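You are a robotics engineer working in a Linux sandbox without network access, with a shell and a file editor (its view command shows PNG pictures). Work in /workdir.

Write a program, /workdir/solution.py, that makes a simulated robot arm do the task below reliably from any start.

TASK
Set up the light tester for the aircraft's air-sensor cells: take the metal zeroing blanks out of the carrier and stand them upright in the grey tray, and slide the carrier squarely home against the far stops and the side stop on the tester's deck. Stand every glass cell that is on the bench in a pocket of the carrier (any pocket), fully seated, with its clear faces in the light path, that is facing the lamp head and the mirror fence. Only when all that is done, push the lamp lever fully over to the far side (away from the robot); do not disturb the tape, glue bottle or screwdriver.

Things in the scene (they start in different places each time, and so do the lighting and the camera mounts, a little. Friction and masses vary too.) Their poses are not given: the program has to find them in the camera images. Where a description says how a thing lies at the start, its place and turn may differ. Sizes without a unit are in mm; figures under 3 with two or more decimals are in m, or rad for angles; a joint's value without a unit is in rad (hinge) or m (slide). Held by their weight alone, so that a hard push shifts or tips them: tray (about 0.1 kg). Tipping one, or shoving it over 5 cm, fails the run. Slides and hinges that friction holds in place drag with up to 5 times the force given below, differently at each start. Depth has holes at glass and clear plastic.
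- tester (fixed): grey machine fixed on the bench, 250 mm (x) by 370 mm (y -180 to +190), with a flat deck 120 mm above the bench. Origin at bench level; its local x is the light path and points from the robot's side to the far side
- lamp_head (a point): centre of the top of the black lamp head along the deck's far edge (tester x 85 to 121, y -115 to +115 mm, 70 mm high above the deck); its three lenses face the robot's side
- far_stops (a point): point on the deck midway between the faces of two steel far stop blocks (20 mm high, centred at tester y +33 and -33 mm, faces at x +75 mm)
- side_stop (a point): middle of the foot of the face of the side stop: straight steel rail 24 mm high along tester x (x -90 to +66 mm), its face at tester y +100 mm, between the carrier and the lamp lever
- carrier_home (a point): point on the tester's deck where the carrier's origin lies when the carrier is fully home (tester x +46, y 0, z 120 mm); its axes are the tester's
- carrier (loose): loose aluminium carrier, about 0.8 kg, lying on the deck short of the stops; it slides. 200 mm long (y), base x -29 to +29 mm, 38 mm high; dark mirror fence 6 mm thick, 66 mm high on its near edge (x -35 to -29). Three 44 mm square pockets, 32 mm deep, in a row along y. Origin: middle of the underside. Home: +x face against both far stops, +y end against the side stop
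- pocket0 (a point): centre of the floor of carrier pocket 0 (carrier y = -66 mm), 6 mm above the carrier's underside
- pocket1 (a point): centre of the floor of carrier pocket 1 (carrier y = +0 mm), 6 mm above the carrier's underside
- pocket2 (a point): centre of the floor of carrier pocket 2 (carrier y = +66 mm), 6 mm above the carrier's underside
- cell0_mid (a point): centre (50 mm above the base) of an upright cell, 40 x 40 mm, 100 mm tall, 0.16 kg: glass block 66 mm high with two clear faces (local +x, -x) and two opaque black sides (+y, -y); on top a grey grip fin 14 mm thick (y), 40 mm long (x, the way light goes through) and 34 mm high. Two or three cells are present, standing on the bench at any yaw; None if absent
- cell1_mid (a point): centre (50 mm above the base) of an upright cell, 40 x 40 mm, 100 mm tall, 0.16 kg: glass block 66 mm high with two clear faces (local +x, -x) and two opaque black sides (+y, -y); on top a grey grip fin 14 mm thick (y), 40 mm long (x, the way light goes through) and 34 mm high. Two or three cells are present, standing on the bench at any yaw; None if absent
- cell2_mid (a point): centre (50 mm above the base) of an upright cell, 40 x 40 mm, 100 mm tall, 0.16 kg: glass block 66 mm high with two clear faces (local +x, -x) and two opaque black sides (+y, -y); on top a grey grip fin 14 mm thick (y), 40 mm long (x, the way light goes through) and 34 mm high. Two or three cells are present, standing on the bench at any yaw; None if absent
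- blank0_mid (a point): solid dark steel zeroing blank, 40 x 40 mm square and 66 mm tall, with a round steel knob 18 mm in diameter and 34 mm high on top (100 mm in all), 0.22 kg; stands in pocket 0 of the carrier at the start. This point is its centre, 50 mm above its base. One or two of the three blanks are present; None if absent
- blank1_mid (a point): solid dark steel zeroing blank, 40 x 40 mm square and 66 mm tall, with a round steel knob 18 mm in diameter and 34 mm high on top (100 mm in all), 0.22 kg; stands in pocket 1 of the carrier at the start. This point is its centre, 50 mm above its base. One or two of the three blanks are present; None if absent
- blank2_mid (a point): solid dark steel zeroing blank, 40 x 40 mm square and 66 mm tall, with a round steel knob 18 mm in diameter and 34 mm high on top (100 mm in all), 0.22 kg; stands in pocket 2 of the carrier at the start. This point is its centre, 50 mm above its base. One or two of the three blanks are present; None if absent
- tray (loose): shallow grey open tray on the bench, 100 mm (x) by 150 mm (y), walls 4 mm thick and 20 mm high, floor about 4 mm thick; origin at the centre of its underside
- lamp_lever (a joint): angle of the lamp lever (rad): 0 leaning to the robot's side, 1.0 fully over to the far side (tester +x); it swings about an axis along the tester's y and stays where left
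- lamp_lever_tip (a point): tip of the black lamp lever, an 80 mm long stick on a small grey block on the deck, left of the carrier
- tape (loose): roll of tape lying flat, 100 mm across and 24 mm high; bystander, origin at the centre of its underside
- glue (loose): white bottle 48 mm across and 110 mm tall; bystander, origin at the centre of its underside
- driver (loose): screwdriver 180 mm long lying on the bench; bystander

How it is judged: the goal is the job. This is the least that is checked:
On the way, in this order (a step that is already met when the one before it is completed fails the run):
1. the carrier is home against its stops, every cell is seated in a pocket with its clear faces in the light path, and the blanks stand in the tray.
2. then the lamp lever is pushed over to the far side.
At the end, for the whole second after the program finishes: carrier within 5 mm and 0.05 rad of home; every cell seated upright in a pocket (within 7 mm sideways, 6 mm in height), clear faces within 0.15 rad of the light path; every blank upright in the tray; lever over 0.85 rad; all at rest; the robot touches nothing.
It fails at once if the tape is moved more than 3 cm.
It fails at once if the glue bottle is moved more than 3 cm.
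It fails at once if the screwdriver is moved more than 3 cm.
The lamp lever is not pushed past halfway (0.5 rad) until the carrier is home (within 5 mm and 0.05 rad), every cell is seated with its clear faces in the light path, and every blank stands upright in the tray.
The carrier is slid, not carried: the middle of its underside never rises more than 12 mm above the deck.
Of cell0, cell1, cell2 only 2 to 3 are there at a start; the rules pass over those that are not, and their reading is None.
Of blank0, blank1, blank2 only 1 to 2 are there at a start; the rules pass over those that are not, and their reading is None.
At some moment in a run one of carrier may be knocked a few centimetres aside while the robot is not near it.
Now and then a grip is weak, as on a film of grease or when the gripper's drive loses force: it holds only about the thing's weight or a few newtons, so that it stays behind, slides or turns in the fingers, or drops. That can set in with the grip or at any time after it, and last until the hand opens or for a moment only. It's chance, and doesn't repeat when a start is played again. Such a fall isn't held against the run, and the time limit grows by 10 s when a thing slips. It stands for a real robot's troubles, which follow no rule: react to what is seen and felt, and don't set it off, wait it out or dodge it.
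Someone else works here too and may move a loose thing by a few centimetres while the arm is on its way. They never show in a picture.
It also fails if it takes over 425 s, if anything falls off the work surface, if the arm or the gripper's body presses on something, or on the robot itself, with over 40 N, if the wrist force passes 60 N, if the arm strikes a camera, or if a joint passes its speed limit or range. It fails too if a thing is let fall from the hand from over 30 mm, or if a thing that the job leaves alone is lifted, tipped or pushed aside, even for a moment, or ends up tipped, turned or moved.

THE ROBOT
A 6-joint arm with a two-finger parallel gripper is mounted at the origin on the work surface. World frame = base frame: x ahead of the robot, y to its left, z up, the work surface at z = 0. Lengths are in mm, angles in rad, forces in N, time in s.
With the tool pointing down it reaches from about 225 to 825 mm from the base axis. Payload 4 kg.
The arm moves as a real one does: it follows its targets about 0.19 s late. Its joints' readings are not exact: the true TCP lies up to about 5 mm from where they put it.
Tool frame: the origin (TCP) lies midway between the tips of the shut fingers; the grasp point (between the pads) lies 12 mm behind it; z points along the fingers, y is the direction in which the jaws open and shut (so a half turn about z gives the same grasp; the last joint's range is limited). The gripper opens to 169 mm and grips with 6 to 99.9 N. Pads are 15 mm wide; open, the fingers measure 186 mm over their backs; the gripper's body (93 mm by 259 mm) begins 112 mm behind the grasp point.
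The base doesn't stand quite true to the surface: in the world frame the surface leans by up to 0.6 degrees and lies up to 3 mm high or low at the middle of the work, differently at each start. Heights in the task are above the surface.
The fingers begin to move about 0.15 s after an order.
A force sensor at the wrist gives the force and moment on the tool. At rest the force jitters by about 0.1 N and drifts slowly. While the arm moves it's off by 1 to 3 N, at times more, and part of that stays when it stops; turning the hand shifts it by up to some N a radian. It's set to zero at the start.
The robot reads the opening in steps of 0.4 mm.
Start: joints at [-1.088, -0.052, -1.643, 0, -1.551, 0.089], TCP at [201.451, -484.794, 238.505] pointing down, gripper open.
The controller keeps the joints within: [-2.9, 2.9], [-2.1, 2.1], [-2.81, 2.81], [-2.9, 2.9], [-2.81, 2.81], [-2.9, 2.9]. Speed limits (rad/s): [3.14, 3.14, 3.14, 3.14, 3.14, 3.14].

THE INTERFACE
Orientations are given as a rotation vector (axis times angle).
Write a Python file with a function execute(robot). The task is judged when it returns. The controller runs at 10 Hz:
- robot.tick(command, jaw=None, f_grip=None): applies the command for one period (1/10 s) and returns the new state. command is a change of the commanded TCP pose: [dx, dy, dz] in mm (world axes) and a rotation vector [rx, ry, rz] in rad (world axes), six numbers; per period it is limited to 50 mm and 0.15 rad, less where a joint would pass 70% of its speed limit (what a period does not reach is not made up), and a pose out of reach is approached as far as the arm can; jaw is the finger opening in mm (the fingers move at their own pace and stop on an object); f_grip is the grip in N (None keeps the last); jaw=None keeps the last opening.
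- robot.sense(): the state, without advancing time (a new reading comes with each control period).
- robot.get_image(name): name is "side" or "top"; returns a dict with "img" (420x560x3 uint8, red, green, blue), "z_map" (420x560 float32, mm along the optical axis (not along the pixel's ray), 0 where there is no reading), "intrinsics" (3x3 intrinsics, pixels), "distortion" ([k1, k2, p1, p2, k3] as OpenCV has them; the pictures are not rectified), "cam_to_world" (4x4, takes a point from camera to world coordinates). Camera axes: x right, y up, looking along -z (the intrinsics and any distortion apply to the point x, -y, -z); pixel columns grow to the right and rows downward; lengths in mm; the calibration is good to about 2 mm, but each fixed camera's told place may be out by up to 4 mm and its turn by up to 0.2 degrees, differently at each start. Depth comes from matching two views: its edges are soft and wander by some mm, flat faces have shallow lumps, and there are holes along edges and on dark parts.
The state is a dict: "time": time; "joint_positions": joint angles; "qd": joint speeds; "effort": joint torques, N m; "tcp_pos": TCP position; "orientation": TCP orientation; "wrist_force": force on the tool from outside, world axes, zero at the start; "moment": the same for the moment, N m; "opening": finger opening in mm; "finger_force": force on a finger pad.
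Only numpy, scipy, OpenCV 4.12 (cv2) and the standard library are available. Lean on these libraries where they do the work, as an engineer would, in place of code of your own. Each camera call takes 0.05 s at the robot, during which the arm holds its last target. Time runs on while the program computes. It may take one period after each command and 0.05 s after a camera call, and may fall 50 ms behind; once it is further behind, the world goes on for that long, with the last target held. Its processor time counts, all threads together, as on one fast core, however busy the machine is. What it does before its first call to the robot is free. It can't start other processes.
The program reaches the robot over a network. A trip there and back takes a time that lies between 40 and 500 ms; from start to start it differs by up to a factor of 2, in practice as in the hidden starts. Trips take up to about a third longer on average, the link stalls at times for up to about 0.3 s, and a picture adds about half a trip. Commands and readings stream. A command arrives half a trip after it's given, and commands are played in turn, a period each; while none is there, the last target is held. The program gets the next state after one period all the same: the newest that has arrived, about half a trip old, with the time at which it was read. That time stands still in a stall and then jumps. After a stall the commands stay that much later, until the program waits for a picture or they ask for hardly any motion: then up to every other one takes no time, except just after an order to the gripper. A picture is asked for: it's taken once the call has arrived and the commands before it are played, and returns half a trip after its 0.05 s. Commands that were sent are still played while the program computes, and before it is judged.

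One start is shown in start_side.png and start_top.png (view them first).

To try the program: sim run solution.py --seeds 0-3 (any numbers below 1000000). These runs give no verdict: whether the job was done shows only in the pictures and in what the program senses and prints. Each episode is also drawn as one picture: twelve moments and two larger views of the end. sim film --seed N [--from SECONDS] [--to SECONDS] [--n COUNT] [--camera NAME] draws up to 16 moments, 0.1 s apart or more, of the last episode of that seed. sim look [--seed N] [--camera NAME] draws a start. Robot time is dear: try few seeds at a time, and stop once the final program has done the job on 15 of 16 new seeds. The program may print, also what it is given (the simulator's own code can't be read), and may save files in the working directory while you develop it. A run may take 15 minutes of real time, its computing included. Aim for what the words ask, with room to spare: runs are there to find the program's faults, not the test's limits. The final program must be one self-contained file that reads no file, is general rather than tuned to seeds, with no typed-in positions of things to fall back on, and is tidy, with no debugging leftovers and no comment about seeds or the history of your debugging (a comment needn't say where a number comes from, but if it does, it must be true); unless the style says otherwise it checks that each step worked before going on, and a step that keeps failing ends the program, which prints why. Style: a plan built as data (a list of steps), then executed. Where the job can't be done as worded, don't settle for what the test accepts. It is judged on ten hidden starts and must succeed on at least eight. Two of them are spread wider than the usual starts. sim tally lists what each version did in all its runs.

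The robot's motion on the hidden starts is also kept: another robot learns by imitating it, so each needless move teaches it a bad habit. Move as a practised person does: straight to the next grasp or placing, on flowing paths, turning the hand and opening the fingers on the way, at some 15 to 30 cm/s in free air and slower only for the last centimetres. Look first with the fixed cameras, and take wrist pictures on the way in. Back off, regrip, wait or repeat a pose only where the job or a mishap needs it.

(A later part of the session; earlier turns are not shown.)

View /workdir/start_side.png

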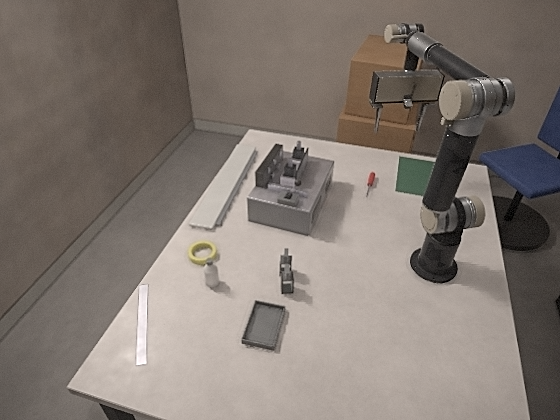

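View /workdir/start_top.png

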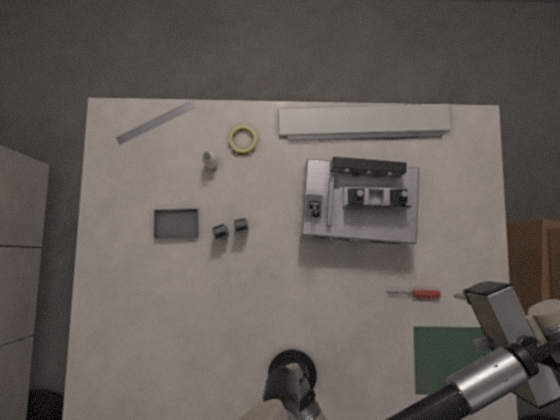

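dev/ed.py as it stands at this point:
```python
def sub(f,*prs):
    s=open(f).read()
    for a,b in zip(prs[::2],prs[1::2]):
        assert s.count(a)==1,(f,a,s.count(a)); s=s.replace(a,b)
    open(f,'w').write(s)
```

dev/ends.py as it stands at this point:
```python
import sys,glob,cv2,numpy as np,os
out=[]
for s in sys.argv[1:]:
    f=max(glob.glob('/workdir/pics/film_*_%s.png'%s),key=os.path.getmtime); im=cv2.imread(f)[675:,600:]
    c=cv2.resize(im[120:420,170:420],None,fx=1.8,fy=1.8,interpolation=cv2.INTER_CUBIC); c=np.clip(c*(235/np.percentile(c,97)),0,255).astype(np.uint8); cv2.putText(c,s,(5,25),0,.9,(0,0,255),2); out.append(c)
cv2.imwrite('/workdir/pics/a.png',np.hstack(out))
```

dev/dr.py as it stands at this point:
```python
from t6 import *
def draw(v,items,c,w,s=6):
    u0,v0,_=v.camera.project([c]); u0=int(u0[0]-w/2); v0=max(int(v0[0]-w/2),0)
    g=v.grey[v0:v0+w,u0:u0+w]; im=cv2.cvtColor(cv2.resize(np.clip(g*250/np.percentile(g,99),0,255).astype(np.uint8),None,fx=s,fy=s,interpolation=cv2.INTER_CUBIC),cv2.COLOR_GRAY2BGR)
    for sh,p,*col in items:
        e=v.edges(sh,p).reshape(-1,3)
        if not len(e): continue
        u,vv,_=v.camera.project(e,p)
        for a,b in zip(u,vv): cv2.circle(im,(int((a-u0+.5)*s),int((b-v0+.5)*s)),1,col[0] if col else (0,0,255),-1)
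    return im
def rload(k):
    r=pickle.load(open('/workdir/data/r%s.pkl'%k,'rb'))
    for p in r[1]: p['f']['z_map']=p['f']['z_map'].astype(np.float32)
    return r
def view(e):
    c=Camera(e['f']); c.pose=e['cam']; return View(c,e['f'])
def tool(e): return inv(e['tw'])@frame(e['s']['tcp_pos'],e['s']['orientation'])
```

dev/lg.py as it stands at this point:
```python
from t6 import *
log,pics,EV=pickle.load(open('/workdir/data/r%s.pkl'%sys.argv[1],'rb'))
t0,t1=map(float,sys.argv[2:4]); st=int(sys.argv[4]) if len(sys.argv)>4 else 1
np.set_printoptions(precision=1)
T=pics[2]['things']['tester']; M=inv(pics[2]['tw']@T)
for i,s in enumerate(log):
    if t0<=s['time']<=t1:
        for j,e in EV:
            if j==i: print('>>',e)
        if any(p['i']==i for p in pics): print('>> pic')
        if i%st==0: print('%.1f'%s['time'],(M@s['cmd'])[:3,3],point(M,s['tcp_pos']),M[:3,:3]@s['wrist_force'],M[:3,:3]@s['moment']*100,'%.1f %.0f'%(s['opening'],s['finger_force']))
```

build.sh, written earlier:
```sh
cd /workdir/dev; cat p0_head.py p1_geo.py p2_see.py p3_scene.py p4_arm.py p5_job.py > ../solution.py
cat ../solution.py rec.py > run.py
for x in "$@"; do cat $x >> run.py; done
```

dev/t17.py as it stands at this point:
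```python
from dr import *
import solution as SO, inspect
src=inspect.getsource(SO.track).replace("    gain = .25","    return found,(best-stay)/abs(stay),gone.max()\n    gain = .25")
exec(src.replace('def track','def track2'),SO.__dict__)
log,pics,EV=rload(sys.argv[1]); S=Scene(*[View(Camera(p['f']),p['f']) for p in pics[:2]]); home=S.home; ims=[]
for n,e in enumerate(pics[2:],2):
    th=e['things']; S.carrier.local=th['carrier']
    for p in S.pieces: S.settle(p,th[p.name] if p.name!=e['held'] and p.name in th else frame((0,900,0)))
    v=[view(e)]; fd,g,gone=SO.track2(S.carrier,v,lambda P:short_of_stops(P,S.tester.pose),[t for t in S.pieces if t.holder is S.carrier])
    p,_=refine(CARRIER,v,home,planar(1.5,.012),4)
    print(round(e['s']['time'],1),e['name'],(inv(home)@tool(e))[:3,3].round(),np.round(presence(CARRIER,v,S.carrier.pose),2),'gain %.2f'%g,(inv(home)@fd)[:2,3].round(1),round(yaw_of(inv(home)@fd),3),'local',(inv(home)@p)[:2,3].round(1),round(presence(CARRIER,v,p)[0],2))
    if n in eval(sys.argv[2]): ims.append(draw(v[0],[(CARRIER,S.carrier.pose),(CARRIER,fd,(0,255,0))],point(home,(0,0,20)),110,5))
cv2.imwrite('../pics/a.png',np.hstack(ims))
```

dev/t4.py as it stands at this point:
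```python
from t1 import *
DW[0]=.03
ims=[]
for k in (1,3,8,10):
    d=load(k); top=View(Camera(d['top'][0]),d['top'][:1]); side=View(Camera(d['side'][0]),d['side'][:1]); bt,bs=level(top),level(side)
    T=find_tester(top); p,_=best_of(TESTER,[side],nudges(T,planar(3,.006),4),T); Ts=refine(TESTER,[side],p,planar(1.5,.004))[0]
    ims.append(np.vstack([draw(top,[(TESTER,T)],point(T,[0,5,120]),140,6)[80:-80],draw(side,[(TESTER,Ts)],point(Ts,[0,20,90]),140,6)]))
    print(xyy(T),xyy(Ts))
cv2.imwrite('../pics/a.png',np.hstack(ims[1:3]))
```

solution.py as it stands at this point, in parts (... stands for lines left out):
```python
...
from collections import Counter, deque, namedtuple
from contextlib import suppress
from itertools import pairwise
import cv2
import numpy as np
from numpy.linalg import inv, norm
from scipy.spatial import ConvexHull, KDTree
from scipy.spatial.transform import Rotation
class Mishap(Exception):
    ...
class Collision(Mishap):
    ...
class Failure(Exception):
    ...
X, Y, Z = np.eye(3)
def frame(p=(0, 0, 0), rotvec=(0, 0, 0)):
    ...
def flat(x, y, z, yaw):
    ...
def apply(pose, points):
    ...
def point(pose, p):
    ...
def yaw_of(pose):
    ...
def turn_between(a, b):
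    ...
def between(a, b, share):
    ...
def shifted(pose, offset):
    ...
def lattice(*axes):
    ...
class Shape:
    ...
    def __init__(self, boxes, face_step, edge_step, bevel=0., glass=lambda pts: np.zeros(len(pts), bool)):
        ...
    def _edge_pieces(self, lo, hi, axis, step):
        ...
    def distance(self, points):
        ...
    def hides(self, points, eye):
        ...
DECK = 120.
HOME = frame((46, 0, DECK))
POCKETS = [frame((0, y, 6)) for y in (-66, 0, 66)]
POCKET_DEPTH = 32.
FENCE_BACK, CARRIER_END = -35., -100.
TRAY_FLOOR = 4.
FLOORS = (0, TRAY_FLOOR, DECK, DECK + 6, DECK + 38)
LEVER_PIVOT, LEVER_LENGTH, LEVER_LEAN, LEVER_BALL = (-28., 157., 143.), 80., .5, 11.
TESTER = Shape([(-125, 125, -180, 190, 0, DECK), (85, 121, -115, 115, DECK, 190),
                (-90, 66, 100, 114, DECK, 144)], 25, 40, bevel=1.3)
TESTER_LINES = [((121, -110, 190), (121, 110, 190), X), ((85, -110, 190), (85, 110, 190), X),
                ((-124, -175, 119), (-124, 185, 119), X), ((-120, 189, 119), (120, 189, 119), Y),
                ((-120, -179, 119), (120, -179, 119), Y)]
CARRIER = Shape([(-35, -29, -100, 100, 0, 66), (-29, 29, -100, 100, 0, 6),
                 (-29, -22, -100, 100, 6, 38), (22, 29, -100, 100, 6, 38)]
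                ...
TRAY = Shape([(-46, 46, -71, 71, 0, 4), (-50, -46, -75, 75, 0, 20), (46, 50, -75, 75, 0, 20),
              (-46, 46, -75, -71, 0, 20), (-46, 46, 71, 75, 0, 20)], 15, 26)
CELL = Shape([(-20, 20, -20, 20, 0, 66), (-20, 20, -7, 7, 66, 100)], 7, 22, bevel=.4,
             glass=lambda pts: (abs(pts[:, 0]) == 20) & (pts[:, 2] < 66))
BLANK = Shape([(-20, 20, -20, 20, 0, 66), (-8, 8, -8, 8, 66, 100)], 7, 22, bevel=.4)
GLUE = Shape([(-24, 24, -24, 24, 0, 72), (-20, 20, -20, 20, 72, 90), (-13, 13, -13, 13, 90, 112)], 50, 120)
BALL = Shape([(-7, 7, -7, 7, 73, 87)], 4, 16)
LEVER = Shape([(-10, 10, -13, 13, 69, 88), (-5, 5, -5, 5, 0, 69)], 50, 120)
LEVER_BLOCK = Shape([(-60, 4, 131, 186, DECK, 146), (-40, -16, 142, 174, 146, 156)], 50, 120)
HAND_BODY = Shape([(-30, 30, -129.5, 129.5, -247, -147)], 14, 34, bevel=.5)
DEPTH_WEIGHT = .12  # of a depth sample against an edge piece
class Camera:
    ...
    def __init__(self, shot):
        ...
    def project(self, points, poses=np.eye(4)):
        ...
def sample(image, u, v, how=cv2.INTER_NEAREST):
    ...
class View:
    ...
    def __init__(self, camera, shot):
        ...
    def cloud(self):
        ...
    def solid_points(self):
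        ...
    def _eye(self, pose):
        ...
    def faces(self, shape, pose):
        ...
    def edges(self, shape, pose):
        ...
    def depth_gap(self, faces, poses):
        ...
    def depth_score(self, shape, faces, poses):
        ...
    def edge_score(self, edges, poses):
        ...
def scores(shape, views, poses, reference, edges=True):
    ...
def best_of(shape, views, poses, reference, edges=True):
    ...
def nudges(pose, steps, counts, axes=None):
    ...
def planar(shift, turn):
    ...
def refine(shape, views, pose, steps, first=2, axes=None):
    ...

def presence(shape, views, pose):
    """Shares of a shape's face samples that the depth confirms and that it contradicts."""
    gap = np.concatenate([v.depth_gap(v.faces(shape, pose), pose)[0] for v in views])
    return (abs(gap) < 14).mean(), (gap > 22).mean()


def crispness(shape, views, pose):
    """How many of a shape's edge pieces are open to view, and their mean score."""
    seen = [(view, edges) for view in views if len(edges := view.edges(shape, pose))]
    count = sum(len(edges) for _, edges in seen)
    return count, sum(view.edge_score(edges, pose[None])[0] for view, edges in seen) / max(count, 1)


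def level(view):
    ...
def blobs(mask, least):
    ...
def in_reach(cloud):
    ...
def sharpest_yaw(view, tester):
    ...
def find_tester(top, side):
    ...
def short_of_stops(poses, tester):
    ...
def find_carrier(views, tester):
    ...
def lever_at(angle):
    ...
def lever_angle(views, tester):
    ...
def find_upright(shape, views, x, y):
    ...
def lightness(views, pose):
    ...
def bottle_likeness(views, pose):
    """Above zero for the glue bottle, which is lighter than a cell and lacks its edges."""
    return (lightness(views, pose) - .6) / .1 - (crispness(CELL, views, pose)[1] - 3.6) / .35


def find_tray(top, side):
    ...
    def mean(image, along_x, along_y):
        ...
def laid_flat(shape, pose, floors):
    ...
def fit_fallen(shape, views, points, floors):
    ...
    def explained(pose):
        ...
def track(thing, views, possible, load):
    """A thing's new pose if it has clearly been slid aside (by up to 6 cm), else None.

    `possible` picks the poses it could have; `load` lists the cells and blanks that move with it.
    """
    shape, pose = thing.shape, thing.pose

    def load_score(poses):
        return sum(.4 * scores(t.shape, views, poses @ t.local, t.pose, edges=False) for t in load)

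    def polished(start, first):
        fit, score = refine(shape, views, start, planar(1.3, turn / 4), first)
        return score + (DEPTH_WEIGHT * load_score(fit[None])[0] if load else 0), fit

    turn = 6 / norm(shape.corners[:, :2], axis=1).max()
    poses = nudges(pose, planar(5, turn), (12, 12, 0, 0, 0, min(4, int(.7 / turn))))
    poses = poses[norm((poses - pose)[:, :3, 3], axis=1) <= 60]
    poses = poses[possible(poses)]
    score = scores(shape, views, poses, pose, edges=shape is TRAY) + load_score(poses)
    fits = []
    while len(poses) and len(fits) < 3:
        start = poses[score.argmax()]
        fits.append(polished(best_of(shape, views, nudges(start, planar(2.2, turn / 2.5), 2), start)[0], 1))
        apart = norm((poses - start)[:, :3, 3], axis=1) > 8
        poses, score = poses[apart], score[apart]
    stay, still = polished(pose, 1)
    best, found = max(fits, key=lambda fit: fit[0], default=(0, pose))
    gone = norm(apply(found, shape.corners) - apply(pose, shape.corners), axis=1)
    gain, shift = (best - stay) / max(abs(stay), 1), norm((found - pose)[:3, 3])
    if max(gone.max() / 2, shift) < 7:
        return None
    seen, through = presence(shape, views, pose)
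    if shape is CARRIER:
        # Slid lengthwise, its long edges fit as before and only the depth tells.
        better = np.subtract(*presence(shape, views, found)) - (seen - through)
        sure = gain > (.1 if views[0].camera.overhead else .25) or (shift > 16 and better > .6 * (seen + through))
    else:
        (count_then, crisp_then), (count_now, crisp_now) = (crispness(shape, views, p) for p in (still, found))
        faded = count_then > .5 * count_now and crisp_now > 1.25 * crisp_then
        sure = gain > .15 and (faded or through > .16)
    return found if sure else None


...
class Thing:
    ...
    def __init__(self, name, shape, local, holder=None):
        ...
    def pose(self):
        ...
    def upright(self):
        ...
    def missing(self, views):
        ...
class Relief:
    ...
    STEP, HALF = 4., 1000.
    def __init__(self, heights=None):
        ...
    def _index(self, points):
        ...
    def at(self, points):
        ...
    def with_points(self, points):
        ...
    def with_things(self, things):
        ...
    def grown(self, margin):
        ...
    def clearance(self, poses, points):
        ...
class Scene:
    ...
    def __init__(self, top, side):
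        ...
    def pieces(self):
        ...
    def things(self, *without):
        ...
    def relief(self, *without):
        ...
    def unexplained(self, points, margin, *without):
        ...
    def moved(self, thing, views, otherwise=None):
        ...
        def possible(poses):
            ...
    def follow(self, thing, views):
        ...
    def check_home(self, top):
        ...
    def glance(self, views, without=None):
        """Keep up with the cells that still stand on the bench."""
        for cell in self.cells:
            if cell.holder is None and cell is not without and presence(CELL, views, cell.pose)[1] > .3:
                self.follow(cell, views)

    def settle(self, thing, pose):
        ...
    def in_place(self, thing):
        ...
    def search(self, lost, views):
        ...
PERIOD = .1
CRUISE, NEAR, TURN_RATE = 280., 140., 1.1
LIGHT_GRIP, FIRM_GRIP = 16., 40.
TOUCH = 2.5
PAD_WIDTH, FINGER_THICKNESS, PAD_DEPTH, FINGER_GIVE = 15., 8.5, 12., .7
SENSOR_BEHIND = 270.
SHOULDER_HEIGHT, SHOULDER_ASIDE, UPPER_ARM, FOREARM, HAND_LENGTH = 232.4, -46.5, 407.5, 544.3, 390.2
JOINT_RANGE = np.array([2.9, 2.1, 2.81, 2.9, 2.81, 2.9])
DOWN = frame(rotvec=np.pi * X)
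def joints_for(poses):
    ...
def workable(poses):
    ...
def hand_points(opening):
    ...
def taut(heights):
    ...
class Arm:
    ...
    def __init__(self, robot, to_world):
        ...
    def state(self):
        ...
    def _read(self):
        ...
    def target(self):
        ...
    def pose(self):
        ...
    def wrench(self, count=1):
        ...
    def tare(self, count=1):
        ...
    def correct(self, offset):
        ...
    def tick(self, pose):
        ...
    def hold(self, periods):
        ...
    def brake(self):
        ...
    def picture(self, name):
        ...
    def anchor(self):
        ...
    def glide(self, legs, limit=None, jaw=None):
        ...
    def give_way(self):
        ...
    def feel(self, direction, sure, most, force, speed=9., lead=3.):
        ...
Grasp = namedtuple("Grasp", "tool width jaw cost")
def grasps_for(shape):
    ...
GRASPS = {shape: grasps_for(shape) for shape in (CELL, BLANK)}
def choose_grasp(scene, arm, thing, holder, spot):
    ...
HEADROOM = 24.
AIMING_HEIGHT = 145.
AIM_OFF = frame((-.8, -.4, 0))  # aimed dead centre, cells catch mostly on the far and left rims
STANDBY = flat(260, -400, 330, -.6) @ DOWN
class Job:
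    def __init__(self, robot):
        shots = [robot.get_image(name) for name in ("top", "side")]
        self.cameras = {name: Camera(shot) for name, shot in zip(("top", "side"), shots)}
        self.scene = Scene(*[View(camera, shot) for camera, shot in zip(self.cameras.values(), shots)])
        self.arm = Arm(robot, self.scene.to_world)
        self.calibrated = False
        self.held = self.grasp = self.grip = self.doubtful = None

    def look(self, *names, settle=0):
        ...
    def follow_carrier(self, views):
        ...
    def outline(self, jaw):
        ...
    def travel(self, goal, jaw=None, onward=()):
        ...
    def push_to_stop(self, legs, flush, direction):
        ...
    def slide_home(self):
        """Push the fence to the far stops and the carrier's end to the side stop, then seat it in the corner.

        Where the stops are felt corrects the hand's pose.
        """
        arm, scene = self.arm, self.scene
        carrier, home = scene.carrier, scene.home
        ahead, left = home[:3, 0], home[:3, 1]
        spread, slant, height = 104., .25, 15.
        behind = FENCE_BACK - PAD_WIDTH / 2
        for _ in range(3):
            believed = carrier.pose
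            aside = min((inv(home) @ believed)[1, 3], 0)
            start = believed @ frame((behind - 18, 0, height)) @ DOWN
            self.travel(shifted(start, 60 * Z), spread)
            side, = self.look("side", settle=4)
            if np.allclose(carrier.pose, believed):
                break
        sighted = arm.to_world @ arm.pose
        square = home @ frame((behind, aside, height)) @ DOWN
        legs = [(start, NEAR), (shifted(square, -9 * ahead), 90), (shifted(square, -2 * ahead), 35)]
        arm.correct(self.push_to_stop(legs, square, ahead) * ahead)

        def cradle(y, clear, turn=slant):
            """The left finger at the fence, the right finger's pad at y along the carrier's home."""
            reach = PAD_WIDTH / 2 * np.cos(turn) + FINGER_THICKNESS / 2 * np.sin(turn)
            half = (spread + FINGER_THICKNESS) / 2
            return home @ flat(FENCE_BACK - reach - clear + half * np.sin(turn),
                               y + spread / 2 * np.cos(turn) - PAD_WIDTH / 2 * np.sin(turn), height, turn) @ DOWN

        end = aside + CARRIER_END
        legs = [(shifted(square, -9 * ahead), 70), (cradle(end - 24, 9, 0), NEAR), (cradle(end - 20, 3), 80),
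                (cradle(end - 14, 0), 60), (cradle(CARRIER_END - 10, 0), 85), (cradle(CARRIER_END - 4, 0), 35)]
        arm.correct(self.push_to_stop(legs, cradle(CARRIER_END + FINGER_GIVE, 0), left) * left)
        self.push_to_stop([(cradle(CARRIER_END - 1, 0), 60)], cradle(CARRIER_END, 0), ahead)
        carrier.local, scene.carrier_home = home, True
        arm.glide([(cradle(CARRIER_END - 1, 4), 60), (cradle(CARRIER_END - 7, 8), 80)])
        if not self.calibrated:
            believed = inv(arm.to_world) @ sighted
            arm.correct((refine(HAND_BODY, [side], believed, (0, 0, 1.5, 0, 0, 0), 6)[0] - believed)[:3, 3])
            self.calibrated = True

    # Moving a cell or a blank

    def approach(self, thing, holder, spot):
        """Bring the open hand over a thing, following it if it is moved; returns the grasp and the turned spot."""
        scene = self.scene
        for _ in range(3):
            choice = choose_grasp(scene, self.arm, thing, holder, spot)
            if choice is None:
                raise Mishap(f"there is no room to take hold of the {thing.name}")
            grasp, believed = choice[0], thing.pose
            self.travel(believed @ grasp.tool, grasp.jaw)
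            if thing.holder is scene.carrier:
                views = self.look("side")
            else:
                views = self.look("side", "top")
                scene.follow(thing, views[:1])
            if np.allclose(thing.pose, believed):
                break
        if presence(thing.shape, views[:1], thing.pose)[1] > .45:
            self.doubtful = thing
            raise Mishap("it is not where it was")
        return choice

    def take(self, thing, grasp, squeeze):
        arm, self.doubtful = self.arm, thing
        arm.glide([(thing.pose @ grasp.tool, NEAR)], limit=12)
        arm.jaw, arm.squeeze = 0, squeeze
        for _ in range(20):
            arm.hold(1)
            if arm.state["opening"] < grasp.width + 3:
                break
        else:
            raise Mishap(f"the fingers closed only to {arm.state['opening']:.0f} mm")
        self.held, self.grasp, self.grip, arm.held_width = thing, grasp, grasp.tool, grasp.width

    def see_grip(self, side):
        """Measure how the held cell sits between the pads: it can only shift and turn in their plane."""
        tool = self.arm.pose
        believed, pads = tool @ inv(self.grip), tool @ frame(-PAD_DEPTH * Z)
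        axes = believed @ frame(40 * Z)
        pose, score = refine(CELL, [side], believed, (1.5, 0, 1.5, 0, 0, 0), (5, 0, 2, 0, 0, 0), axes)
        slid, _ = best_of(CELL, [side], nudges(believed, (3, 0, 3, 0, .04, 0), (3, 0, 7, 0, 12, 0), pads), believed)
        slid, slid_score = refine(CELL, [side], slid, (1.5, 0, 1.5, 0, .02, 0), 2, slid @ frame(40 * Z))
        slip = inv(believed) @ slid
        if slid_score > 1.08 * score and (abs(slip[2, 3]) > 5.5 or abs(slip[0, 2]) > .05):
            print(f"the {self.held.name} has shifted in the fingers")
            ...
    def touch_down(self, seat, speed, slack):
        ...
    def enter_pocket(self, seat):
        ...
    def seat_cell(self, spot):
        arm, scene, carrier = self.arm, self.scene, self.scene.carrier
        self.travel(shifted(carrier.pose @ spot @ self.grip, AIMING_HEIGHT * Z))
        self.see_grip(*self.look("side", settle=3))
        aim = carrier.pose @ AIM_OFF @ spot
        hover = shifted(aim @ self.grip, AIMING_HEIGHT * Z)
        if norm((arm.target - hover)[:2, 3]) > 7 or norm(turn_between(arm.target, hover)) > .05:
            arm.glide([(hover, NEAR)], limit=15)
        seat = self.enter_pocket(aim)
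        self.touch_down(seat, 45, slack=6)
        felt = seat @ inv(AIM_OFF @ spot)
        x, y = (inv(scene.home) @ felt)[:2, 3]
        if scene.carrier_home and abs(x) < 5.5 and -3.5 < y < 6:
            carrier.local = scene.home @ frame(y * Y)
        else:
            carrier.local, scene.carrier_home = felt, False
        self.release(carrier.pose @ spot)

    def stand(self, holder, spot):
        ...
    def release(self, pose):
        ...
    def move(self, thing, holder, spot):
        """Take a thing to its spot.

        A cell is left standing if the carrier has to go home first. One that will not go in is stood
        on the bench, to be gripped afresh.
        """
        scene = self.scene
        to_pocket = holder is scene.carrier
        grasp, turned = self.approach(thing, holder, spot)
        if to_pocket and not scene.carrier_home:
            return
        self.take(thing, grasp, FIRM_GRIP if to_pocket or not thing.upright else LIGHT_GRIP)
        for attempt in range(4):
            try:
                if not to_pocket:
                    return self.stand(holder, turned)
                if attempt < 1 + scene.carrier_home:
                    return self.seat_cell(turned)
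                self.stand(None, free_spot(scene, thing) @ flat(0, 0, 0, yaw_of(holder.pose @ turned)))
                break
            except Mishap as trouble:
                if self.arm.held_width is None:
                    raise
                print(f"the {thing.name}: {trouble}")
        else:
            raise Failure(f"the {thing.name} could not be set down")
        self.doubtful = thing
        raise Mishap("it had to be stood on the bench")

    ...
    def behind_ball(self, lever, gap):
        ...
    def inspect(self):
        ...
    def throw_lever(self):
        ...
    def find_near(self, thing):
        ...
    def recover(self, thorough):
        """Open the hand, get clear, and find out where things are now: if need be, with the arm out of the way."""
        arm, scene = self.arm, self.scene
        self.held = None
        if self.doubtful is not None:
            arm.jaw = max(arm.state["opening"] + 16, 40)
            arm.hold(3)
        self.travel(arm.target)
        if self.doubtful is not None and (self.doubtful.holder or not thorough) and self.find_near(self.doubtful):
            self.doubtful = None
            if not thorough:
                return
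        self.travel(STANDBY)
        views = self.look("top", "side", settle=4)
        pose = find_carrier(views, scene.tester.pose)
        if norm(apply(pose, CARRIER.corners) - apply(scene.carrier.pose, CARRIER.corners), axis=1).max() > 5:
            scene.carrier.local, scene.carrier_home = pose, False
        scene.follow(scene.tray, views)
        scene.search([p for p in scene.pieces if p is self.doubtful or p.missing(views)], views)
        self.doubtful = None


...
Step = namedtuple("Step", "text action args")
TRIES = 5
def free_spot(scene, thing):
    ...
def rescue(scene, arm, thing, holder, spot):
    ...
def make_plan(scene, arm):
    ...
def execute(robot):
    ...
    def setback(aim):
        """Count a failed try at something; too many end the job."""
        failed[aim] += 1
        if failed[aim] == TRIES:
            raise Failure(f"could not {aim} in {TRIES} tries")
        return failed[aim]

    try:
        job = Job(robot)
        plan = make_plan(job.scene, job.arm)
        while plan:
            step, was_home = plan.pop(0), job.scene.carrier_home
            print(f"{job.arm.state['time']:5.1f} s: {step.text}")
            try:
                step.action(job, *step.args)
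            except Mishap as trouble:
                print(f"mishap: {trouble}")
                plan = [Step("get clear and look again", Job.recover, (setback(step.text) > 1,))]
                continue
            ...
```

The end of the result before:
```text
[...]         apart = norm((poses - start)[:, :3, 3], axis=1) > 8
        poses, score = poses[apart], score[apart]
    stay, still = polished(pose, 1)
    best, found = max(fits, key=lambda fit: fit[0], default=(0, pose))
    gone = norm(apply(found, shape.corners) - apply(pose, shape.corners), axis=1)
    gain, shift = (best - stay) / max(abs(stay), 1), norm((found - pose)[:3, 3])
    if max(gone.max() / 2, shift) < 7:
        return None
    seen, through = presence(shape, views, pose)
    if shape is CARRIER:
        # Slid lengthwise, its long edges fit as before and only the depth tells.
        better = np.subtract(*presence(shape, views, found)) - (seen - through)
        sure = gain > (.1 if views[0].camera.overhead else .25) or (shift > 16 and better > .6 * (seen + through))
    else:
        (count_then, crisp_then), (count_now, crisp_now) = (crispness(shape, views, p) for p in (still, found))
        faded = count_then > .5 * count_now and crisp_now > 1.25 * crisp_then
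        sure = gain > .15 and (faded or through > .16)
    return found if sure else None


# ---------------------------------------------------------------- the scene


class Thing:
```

```bash
cd /workdir/dev; python3 - <<'E'
from ed import sub
sub('p2_see.py','"""Above zero for the glue bottle, which is lighter than a cell and lacks its edges."""','"""High for the glue bottle, which is lighter than a cell and lacks its edges."""')
E
sh build.sh; cd ..; md5sum solution.py; sim run solution.py --seeds 200-203 | grep -v drawn | uniq -c | cut -c7- | sed 's/peaks (.*limit)//'; python3 dev/ends.py 200 201 202 203
```

View /workdir/pics/a.png

```text
3cf06d9172cee35218b53451b7537eab  solution.py
1 seed 200: ran (66.48 s, 1.37 s of it while the program computed)
1   : {'wrist_N': 25.28, 'joint_speed': 0.28}
1   printed:
1       1.1 s: slide the carrier home
1      11.4 s: stand the blank 1 in the tray
1      20.8 s: seat the cell 1
1      33.3 s: stand the blank 2 in the tray
1      42.6 s: seat the cell 0
1     the cell 0 is on the pocket's rim
1      58.2 s: inspect the set-up
1      60.6 s: push the lamp lever over
1     the lever stands at 1.12 rad
1     done
1 seed 201: ran (75.7 s, 1.52 s of it while the program computed)
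1   : {'wrist_N': 25.11, 'joint_speed': 0.44}; upsets: ['carrier knocked at 42.3 s']
1   printed:
1       1.1 s: slide the carrier home
1      11.5 s: stand the blank 1 in the tray
1      20.7 s: seat the cell 2
1      33.0 s: stand the blank 2 in the tray
1      41.9 s: seat the cell 1
1      54.2 s: seat the cell 0
1      66.6 s: inspect the set-up
1      69.5 s: push the lamp lever over
1     the lever stands at 1.02 rad
1     done
1 seed 202: ran (60.75 s, 1.11 s of it while the program computed)
1   : {'wrist_N': 25.27, 'joint_speed': 0.29}; upsets: ['carrier knocked at 21.2 s']
1   printed:
1       0.9 s: slide the carrier home
1      10.8 s: stand the blank 1 in the tray
1      19.1 s: seat the cell 1
1     the carrier has been moved by 41 mm
1      31.5 s: slide the carrier home
1      40.4 s: seat the cell 0
1      53.0 s: inspect the set-up
1      55.3 s: push the lamp lever over
1     the lever stands at 0.97 rad
1     done
1 seed 203: stopped at 48.85 s: the force at the wrist passed 60 N (48.85 s, 1.12 s of it while the program computed)
1   : {'wrist_N': 60.19, 'joint_speed': 0.48}; upsets: ['cell0 was moved 23 mm at 23.7 s', 'carrier knocked at 25.6 s']
1   printed:
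1       1.2 s: slide the carrier home
1      12.3 s: stand the blank 1 in the tray
1      22.1 s: seat the cell 1
1      35.1 s: stand the blank 2 in the tray
1      44.6 s: seat the cell 0
1 4 run
```

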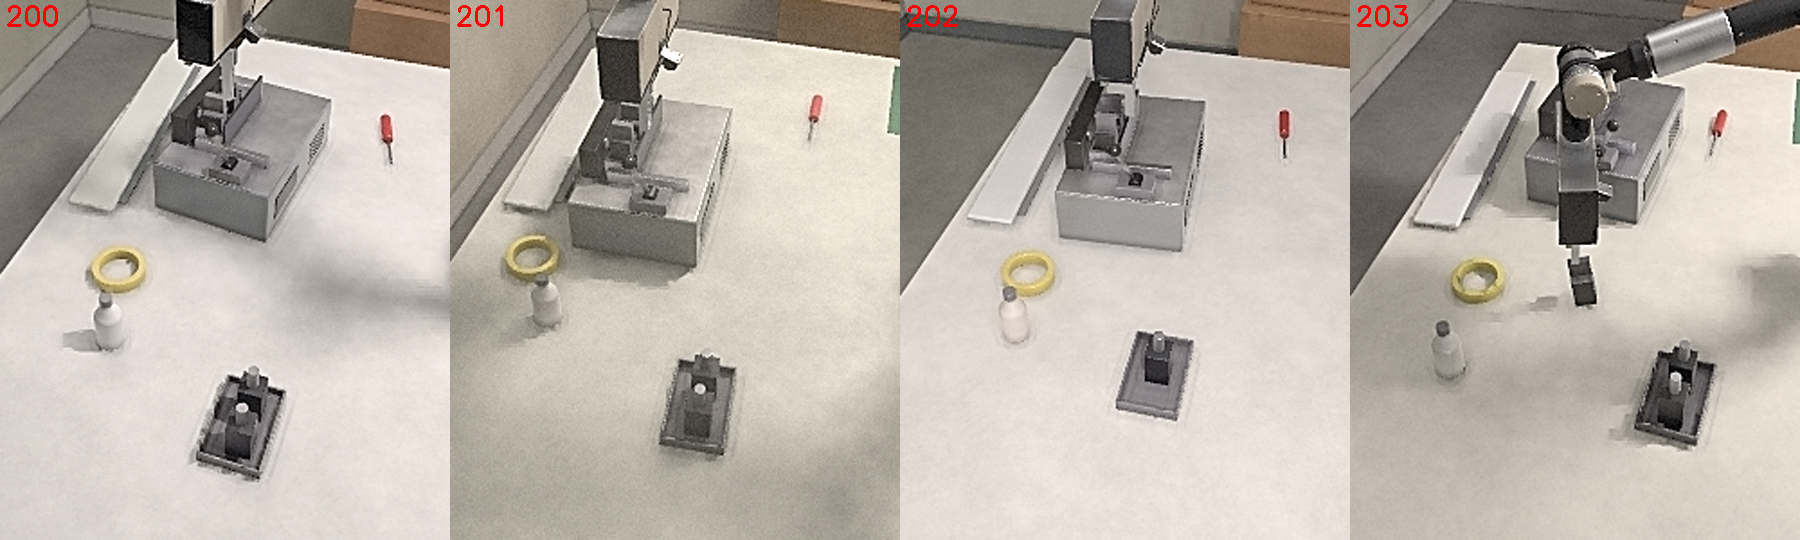

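```bash
cd /workdir; sim run dev/run.py --seeds 203 | grep -v drawn; ls -t data | head -2
```

```text
seed 203: ran (68.01 s, 1.71 s of it while the program computed)
  peaks (forces smoothed over 0.04 s; joint_speed as a share of its limit): {'wrist_N': 21.46, 'joint_speed': 0.48}; upsets: ['cell0 was moved 23 mm at 23.7 s', 'carrier knocked at 25.6 s']
  printed:
      1.2 s: slide the carrier home
       correct [-1.52  0.17 -0.  ]
       correct [0.38 3.44 0.  ]
       correct [0.   0.   4.09]
     12.3 s: stand the blank 1 in the tray
     22.1 s: seat the cell 1
       grip [1.01 0.   0.  ] [-0.  0. -0.]
     35.1 s: stand the blank 2 in the tray
     44.7 s: seat the cell 0
    the cell 0 has been moved by 22 mm
       grip [-1.16  0.    0.  ] [ 0. -0. -0.]
     59.4 s: inspect the set-up
     62.0 s: push the lamp lever over
    the lever stands at 1.05 rad
    done
    rec 38884
1 run
r38884.pkl
r36187.pkl
```

```bash
cd /workdir/dev; cat > t21.py <<'E'
from dr import *
import solution as SO, inspect, warnings
warnings.simplefilter('ignore')
src=inspect.getsource(SO.track).replace("    if max(gone.max() / 2","    return found,gain,shift,crispness(shape,views,still),crispness(shape,views,found)\n    if max(gone.max() / 2")
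exec(src.replace('def track','def track2'),SO.__dict__)
if __name__=='__main__':
  log,pics,EV=rload('38884'); S=Scene(*[View(Camera(p['f']),p['f']) for p in pics[:2]]); c=S.cells[0]; p0=c.pose; ims=[]
  for n,e in enumerate(pics[2:16],2):
    v=[view(e)]; fd,g,sh,a,b=SO.track2(c,v,lambda P:np.ones(len(P),bool),[])
    print(round(e['s']['time'],1),e['name'],(tool(e)-p0)[:3,3].round(),np.round(presence(CELL,v,p0),2),np.round(presence(CELL,v,fd),2),'gain %.2f'%g,(fd-p0)[:2,3].round(1),round(yaw_of(inv(p0)@fd),2),np.round(a,1),np.round(b,1))
    if 45<e['s']['time']<49 or n==8: ims.append(draw(v[0],[(CELL,p0),(CELL,fd,(0,255,0))],point(p0,(0,0,50)),70,6))
  cv2.imwrite('../pics/a.png',np.hstack(ims))
E
python3 t21.py; python3 lg.py 38884 46.5 51.5 1
```

View /workdir/pics/a.png

```text
3.9 side [ -29. -423.  211.] [0.83 0.  ] [0.83 0.  ] gain -0.05 [ 0.4 -1. ] 0.01 [27.   7.5] [28.   7.6]
14.0 side [  83. -410.  253.] [0.82 0.02] [0.79 0.04] gain -0.05 [ 2.9 -2.8] 0.19 [26.   7.7] [30.   6.4]
19.8 side [-212.  169.  125.] [0.81 0.02] [0.79 0.01] gain -0.07 [ 2.9 -1.9] 0.23 [27.   7.2] [30.  6.]
24.0 side [-14. 133. 125.] [0. 0.] [0.02 0.  ] gain -0.02 [19.3 -6.8] -0.84 [2.  7.1] [3.  3.9]
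24.5 top [-14. 132. 124.] [0.14 0.72] [0.83 0.  ] gain 0.82 [-18.7  17. ] -0.04 [15.   2.2] [15.   3.6]
29.8 side [  83. -408.  350.] [0.16 0.18] [0.83 0.03] gain 0.67 [-7.1 15.7] 0.19 [22.   4.8] [31.   5.8]
36.5 side [  90. -343.  250.] [0.18 0.15] [0.81 0.03] gain 0.76 [-11.   16.8] -0.06 [23.   5.5] [28.   7.7]
42.3 side [-205.  235.  124.] [0.12 0.11] [0.87 0.01] gain 1.23 [-11.1  16.9] -0.06 [20.  5.] [28.   7.8]
47.0 side [ -1.   0. 125.] [0.16 0.11] [0.89 0.02] gain 1.15 [-12.9  17.3] -0.23 [21.   4.9] [32.   6.5]
47.5 top [ -0.  -0. 124.] [0.   0.06] [0.03 0.  ] gain 2.68 [-24.6  13.8] -0.83 [2.  1.7] [2.  3.3]
48.8 side [-13.  17. 124.] [0.12 0.04] [0.91 0.03] gain 1.42 [-11.1  18.1] -0.04 [18.   5.4] [28.  8.]
49.3 top [-13.  16. 124.] [0. 0.] [0. 0.] gain 7.17 [-32.8  38.7] -0.44 [1.  2.7] [3.  2.4]
54.1 side [  91. -343.  350.] [0.08 0.87] [0.15 0.83] gain 0.02 [40.3 22.7] -0.01 [32.   1.2] [32.   1.1]
61.5 top [ -37. -238.  204.] [0. 1.] [0. 1.] gain 0.15 [-41.3  17.6] -0.72 [18.   1.1] [19.   1.1]
>> the cell 0 has been moved by 22 mm
>> pic
47.7 [-79.9 393.9 119.9] [-80.1 393.8 119.6] [ 1.3 -0.1  0.1] [ 0.7  3.5 -2.3] 44.0 0
47.8 [-80.1 394.2 119.9] [-80.1 393.7 119.6] [ 1.5 -0.   0. ] [ 0.7  3.8 -3.7] 44.0 0
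47.9 [-82.2 396.4 119.9] [-80.1 393.7 119.6] [ 1.5 -0.  -0. ] [ 0.7  3.3 -3.1] 44.0 0
48.0 [-87.  401.5 119.9] [-80.1 393.7 119.6] [ 1.4 -0.   0. ] [ 0.5  4.2 -2.6] 44.0 0
48.1 [-92.  406.8 119.9] [-80.1 393.7 119.6] [1.4 0.  0.3] [ 0.9  3.4 -1.8] 44.0 0
48.2 [-94.3 409.3 119.9] [-80.4 394.5 119.6] [ 1.5 -0.7  0.2] [-5.7  0.9 -1.5] 44.0 0
48.3 [-94.6 409.7 119.9] [-82.  397.8 120.1] [ 1.5 -0.4 -0.1] [-0.7 -0.9 -2.6] 44.0 0
>> pic
49.5 [-94.6 409.7 119.9] [-94.6 409.3 119.6] [ 1.3 -0.1  0.1] [ 2.2  2.5 -2.6] 44.0 0
49.6 [-94.6 409.7 119.4] [-94.7 409.4 119.6] [ 1.2 -0.2 -0.1] [ 1.6  2.9 -1.4] 44.0 0
49.7 [-94.6 409.7 115.3] [-94.7 409.4 119.6] [ 1.1 -0.1  0. ] [ 1.3  2.7 -2.5] 44.0 0
49.8 [-94.6 409.7 105.4] [-94.7 409.4 119.6] [ 1.3 -0.2  0. ] [ 1.9  3.8 -3. ] 44.0 0
49.9 [-94.6 409.7  92.1] [-94.6 409.5 119.4] [ 1.1 -0.2  0.3] [ 0.7  3.4 -1.9] 44.0 0
50.0 [-94.6 409.7  81.1] [-94.4 409.6 118.1] [0.9 0.  0.7] [ 0.1  3.1 -2.6] 44.0 0
50.1 [-94.6 409.7  75.8] [-94.2 409.8 113.2] [0.5 0.  1.6] [ 0.4  4.3 -2.6] 44.0 0
50.2 [-94.6 409.7  74.9] [-94.3 409.8 103.3] [ 1.2 -0.6  0.3] [ 1.1  2.5 -2.1] 44.0 0
50.3 [-94.6 409.7  74.9] [-94.7 409.7  92.7] [ 1.5 -0.5 -0.3] [ 2.2  2.4 -2.2] 44.0 0
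50.4 [-94.6 409.7  74.9] [-95.  409.5  82.6] [ 1.1  0.5 -1. ] [-0.2  3.5 -2.3] 44.0 0
50.5 [-94.6 409.7  74.9] [-95.1 409.5  77.6] [ 1.2  0.  -0.3] [ 1.4  3.9 -2.1] 44.0 0
50.6 [-94.6 409.7  74.9] [-94.9 409.7  75.7] [ 1. -0. -0.] [ 1.8  2.6 -1.9] 44.0 0
50.7 [-94.6 409.7  74.9] [-94.8 409.7  75.1] [1.2 0.1 0. ] [ 2.1  3.1 -2.1] 40.0 0
50.8 [-94.6 409.7  74.9] [-94.7 409.8  74.9] [ 1.3 -0.1  0.2] [ 1.7  2.7 -2.6] 18.7 0
50.9 [-94.6 409.7  74.9] [-94.5 409.8  74.9] [ 1.4 -0.2  1.4] [-10.9  -4.   -1.2] 13.9 40
51.0 [-94.6 409.7  74.9] [-94.5 409.8  74.9] [ 1.3 -0.2  1.6] [-10.2  -4.9  -0.9] 13.9 40
51.1 [-94.6 409.7  75.6] [-94.5 409.8  74.9] [ 1.2 -0.1  1.6] [-3.6 -1.1 -1.4] 13.9 40
51.2 [-94.6 409.7  80.8] [-94.4 409.7  74.9] [1.3 0.1 1.8] [ 2.7  2.3 -2.6] 13.9 40
51.3 [-94.6 409.7  93.8] [-94.4 409.7  74.9] [1.1 0.4 1.9] [ 7.6  5.5 -2.3] 13.9 40
51.4 [-94.5 409.4 111.3] [-94.4 409.7  74.9] [1.2 0.4 1.8] [ 8.3  7.  -1.4] 13.9 40
```

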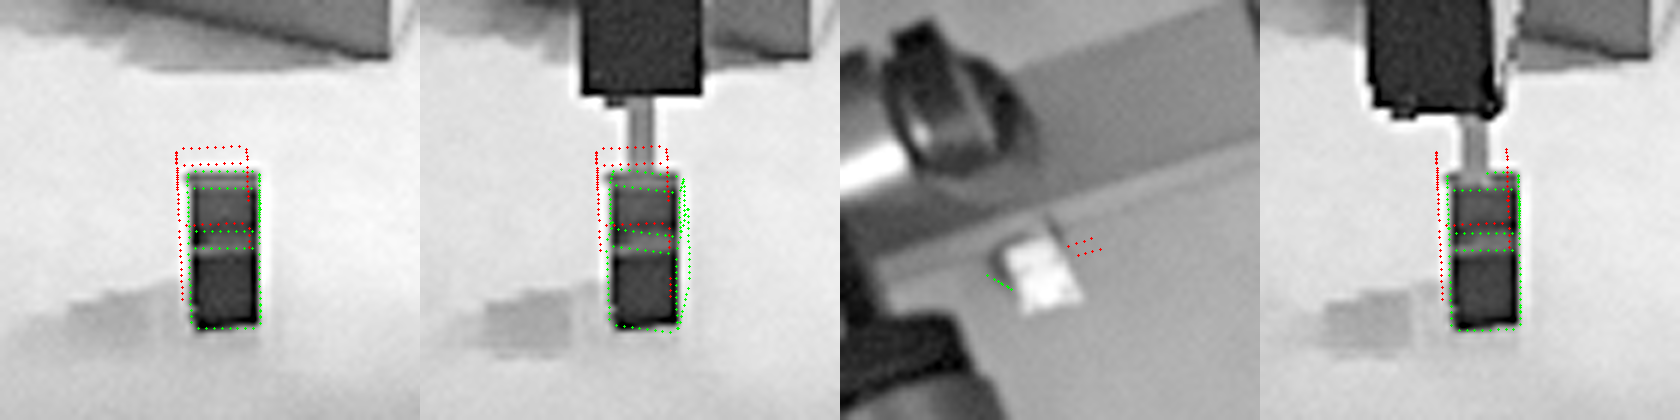

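```bash
cd /workdir/dev; cat > t22.py <<'E'
from dr import *
import glob
def conf(shape,v,pose,zmin,tol):
    pts=v.faces(shape,pose); pts=pts[(pts[:,2]>=zmin)&~shape.glass(pts)]; g=v.depth_gap(pts,pose)[0]; g=g[np.isfinite(g)]
    return (abs(g)<tol).mean() if len(g) else 0
C=[]
for f in glob.glob('../data/r*.pkl'):
    log,pics,EV=rload(f[-9:-4])
    for n,e in enumerate(pics[3:-2],3):
        if e['name']!='side' or e['held']: continue
        nx=[p for p in pics[n+1:] if p['i']>e['i']]
        if not nx or not nx[0]['held']: continue
        name=nx[0]['held']; P=nx[0]['things'][name]; H=tool(e)
        if P[2,2]<.9 or norm((H-P)[:2,3])>8: continue
        C.append((BLANK if name[0]=='b' else CELL,view(e),P,H[:3,1]))
for zmin,tol in((66,10),(66,14),(40,10),(40,8),(0,10)):
  for sh in(CELL,BLANK):
    print(zmin,tol,'cell' if sh is CELL else 'blank',*[(d,np.percentile([conf(s,v,shifted(P,k*d*y),zmin,tol) for s,v,P,y in C if s is sh for k in(1,-1)],q).round(2).tolist()) for d,q in((0,[0,5,15,50]),(15,[50,85,95,100]),(22,[50,95,100]))])
print(len(C))
E
python3 t22.py
```

```text
66 10 cell (0, [0.49, 0.54, 0.58, 0.71]) (15, [0.17, 0.24, 0.33, 0.41]) (22, [0.07, 0.17, 0.24])
66 10 blank (0, [0.24, 0.29, 0.33, 0.49]) (15, [0.31, 0.41, 0.52, 0.58]) (22, [0.19, 0.38, 0.5])
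66 14 cell (0, [0.57, 0.65, 0.69, 0.79]) (15, [0.26, 0.38, 0.46, 0.62]) (22, [0.12, 0.24, 0.29])
66 14 blank (0, [0.38, 0.41, 0.45, 0.6]) (15, [0.42, 0.56, 0.64, 0.74]) (22, [0.27, 0.47, 0.6])
40 10 cell (0, [0.47, 0.53, 0.6, 0.71]) (15, [0.14, 0.27, 0.34, 0.44]) (22, [0.07, 0.19, 0.24])
40 10 blank (0, [0.29, 0.33, 0.4, 0.51]) (15, [0.3, 0.43, 0.47, 0.62]) (22, [0.2, 0.36, 0.44])
40 8 cell (0, [0.37, 0.42, 0.49, 0.6]) (15, [0.11, 0.22, 0.26, 0.35]) (22, [0.05, 0.14, 0.21])
40 8 blank (0, [0.23, 0.26, 0.33, 0.39]) (15, [0.23, 0.36, 0.38, 0.49]) (22, [0.17, 0.29, 0.35])
0 10 cell (0, [0.43, 0.53, 0.6, 0.73]) (15, [0.14, 0.21, 0.28, 0.32]) (22, [0.08, 0.16, 0.24])
0 10 blank (0, [0.18, 0.21, 0.24, 0.38]) (15, [0.24, 0.33, 0.37, 0.46]) (22, [0.16, 0.32, 0.35])
85
```

```bash
cd /workdir/dev; python3 - <<'E'
from ed import sub
sub('p2_see.py','''def crispness(''','''def solidity(shape, views, pose):
    """Share of the depth readings on a shape's opaque faces that lie just where they should."""
    gaps = [view.depth_gap(pts, pose)[0][~shape.glass(pts)] for view in views if len(pts := view.faces(shape, pose))]
    gap = np.concatenate(gaps)
    return (abs(gap) < 10).sum() / max(np.isfinite(gap).sum(), 1)


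def crispness(''','''        sure = gain > .15 and (faded or through > .16)
''','''        firmer = solidity(shape, views, found) > max(.45, solidity(shape, views, pose) + .25)
        sure = gain > .15 and (faded or firmer or through > .16)
''')
sub('p3_scene.py','''            if cell.holder is None and cell is not without and presence(CELL, views, cell.pose)[1] > .3:
                self.follow(cell, views)
''','''            if cell.holder is None and cell is not without:
                if telling := [view for view in views if presence(CELL, [view], cell.pose)[1] > .3]:
                    self.follow(cell, telling)
''')
s=open('p5_job.py').read()
a=s.index('    def approach('); b=s.index('        arm.jaw, arm.squeeze = 0, squeeze')
s=s[:a]+'''    def approach(self, thing, holder, spot):
        """Bring the open hand over a thing, following it if it is moved.

        Returns the grasp, the spot as turned to suit it, and whether the thing is sure to be under the hand.
        """
        scene = self.scene
        in_carrier = thing.holder is scene.carrier
        for _ in range(3):
            choice = choose_grasp(scene, self.arm, thing, holder, spot)
            if choice is None:
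                raise Mishap(f"there is no room to take hold of the {thing.name}")
            grasp, believed = choice[0], thing.pose
            self.travel(believed @ grasp.tool, grasp.jaw)
            if in_carrier:
                side, = self.look("side")
            else:
                side, _ = self.look("side", "top")
                scene.follow(thing, [side])
            if np.allclose(thing.pose, believed):
                break
        if presence(thing.shape, [side], thing.pose)[1] > .45:
            self.doubtful = thing
            raise Mishap("it is not where it was")
        if in_carrier:
            return *choice, self.just_touched and scene.carrier_home
        return *choice, solidity(thing.shape, [side], thing.pose) > .4

    def take(self, thing, grasp, squeeze, sure):
        """Go down and grip. Unless the thing's place is sure, the fingertips pass its top by feel."""
        arm, goal = self.arm, thing.pose @ grasp.tool
        self.doubtful, self.just_touched = thing, False
        if not sure:
            top = apply(thing.pose, thing.shape.corners)[:, 2].max()
            arm.glide([(shifted(goal, (top + 4 - goal[2, 3]) * Z), NEAR)], limit=12)
            if arm.feel(-Z, 6, 8, 6, speed=30, lead=5):
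                arm.give_way()
                raise Collision("the fingers came down on something")
        arm.glide([(goal, NEAR)], limit=12)
'''+s[b:]
open('p5_job.py','w').write(s)
sub('p5_job.py','grasp, turned = self.approach(','grasp, turned, sure = self.approach(','not thing.upright else LIGHT_GRIP)','not thing.upright else LIGHT_GRIP, sure)',
'''        self.calibrated = False
''','''        self.calibrated = False
        self.just_touched = False  # the carrier, with the hand near it ever since
''','''        carrier.local, scene.carrier_home = home, True
''','''        carrier.local, scene.carrier_home, self.just_touched = home, True, True
''','''        self.release(carrier.pose @ spot)
''','''        self.release(carrier.pose @ spot)
        self.just_touched = True
''','''        self.held = None
        if self.doubtful''','''        self.held, self.just_touched = None, False
        if self.doubtful''','''                plan = [Step("get clear and look again", Job.recover, (setback(step.text) > 1,))]
''','''                thorough = setback(step.text) > 1 or isinstance(trouble, Collision)
                plan = [Step("get clear and look again", Job.recover, (thorough,))]
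''')
E
sh build.sh; cat > t23.py <<'E'
from dr import *
import glob, io, contextlib
from multiprocessing import Pool
def one(f):
    log,pics,EV=rload(f[-9:-4]); S=Scene(*[View(Camera(p['f']),p['f']) for p in pics[:2]]); out=[]; rng=np.random.default_rng(0)
    for n,e in enumerate(pics[3:-2],3):
        if e['name']!='side' or e['held']: continue
        nx=[p for p in pics[n+1:] if p['i']>e['i']]
        if not nx or not nx[0]['held'] or nx[0]['held'][0]!='c': continue
        name=nx[0]['held']; th=nx[0]['things']; P=th[name]
        if P[2,2]<.9 or norm((tool(e)-P)[:2,3])>8: continue
        V=[view(e)]; S.carrier.local=th['carrier']
        for d in (0,14,18,22,26,30,35):
            for p in S.pieces: S.settle(p,th[p.name])
            c=[c for c in S.cells if c.name==name][0]; a=rng.uniform(0,6.28); c.local=P@flat(d*np.cos(a),d*np.sin(a),0,0)
            with contextlib.redirect_stdout(io.StringIO()): m=S.follow(c,V)
            out.append((d,m,norm((c.pose-P)[:2,3]),solidity(CELL,V,c.pose)))
    return out
if __name__=='__main__':
    with Pool(4) as P: R=np.array([r for o in P.map(one,glob.glob('../data/r*.pkl')) for r in o])
    for d in np.unique(R[:,0]):
        a=R[R[:,0]==d]; print(d,len(a),'moved',a[:,1].sum(),'bad',(a[:,2]>7).sum(),'bad&sure',((a[:,2]>7)&(a[:,3]>.4)).sum(),'unsure',(a[:,3]<=.4).sum(),'maxerr',a[:,2].max().round())
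E
OMP_NUM_THREADS=1 python3 t23.py;  awk 'length>120' ../solution.py
```

```text
0.0 54 moved 0.0 bad 0 bad&sure 0 unsure 0 maxerr 0.0
14.0 54 moved 54.0 bad 0 bad&sure 0 unsure 0 maxerr 5.0
18.0 54 moved 54.0 bad 0 bad&sure 0 unsure 0 maxerr 5.0
22.0 54 moved 54.0 bad 0 bad&sure 0 unsure 0 maxerr 5.0
26.0 54 moved 54.0 bad 0 bad&sure 0 unsure 0 maxerr 5.0
30.0 54 moved 54.0 bad 1 bad&sure 1 unsure 0 maxerr 8.0
35.0 54 moved 54.0 bad 0 bad&sure 0 unsure 0 maxerr 5.0
```

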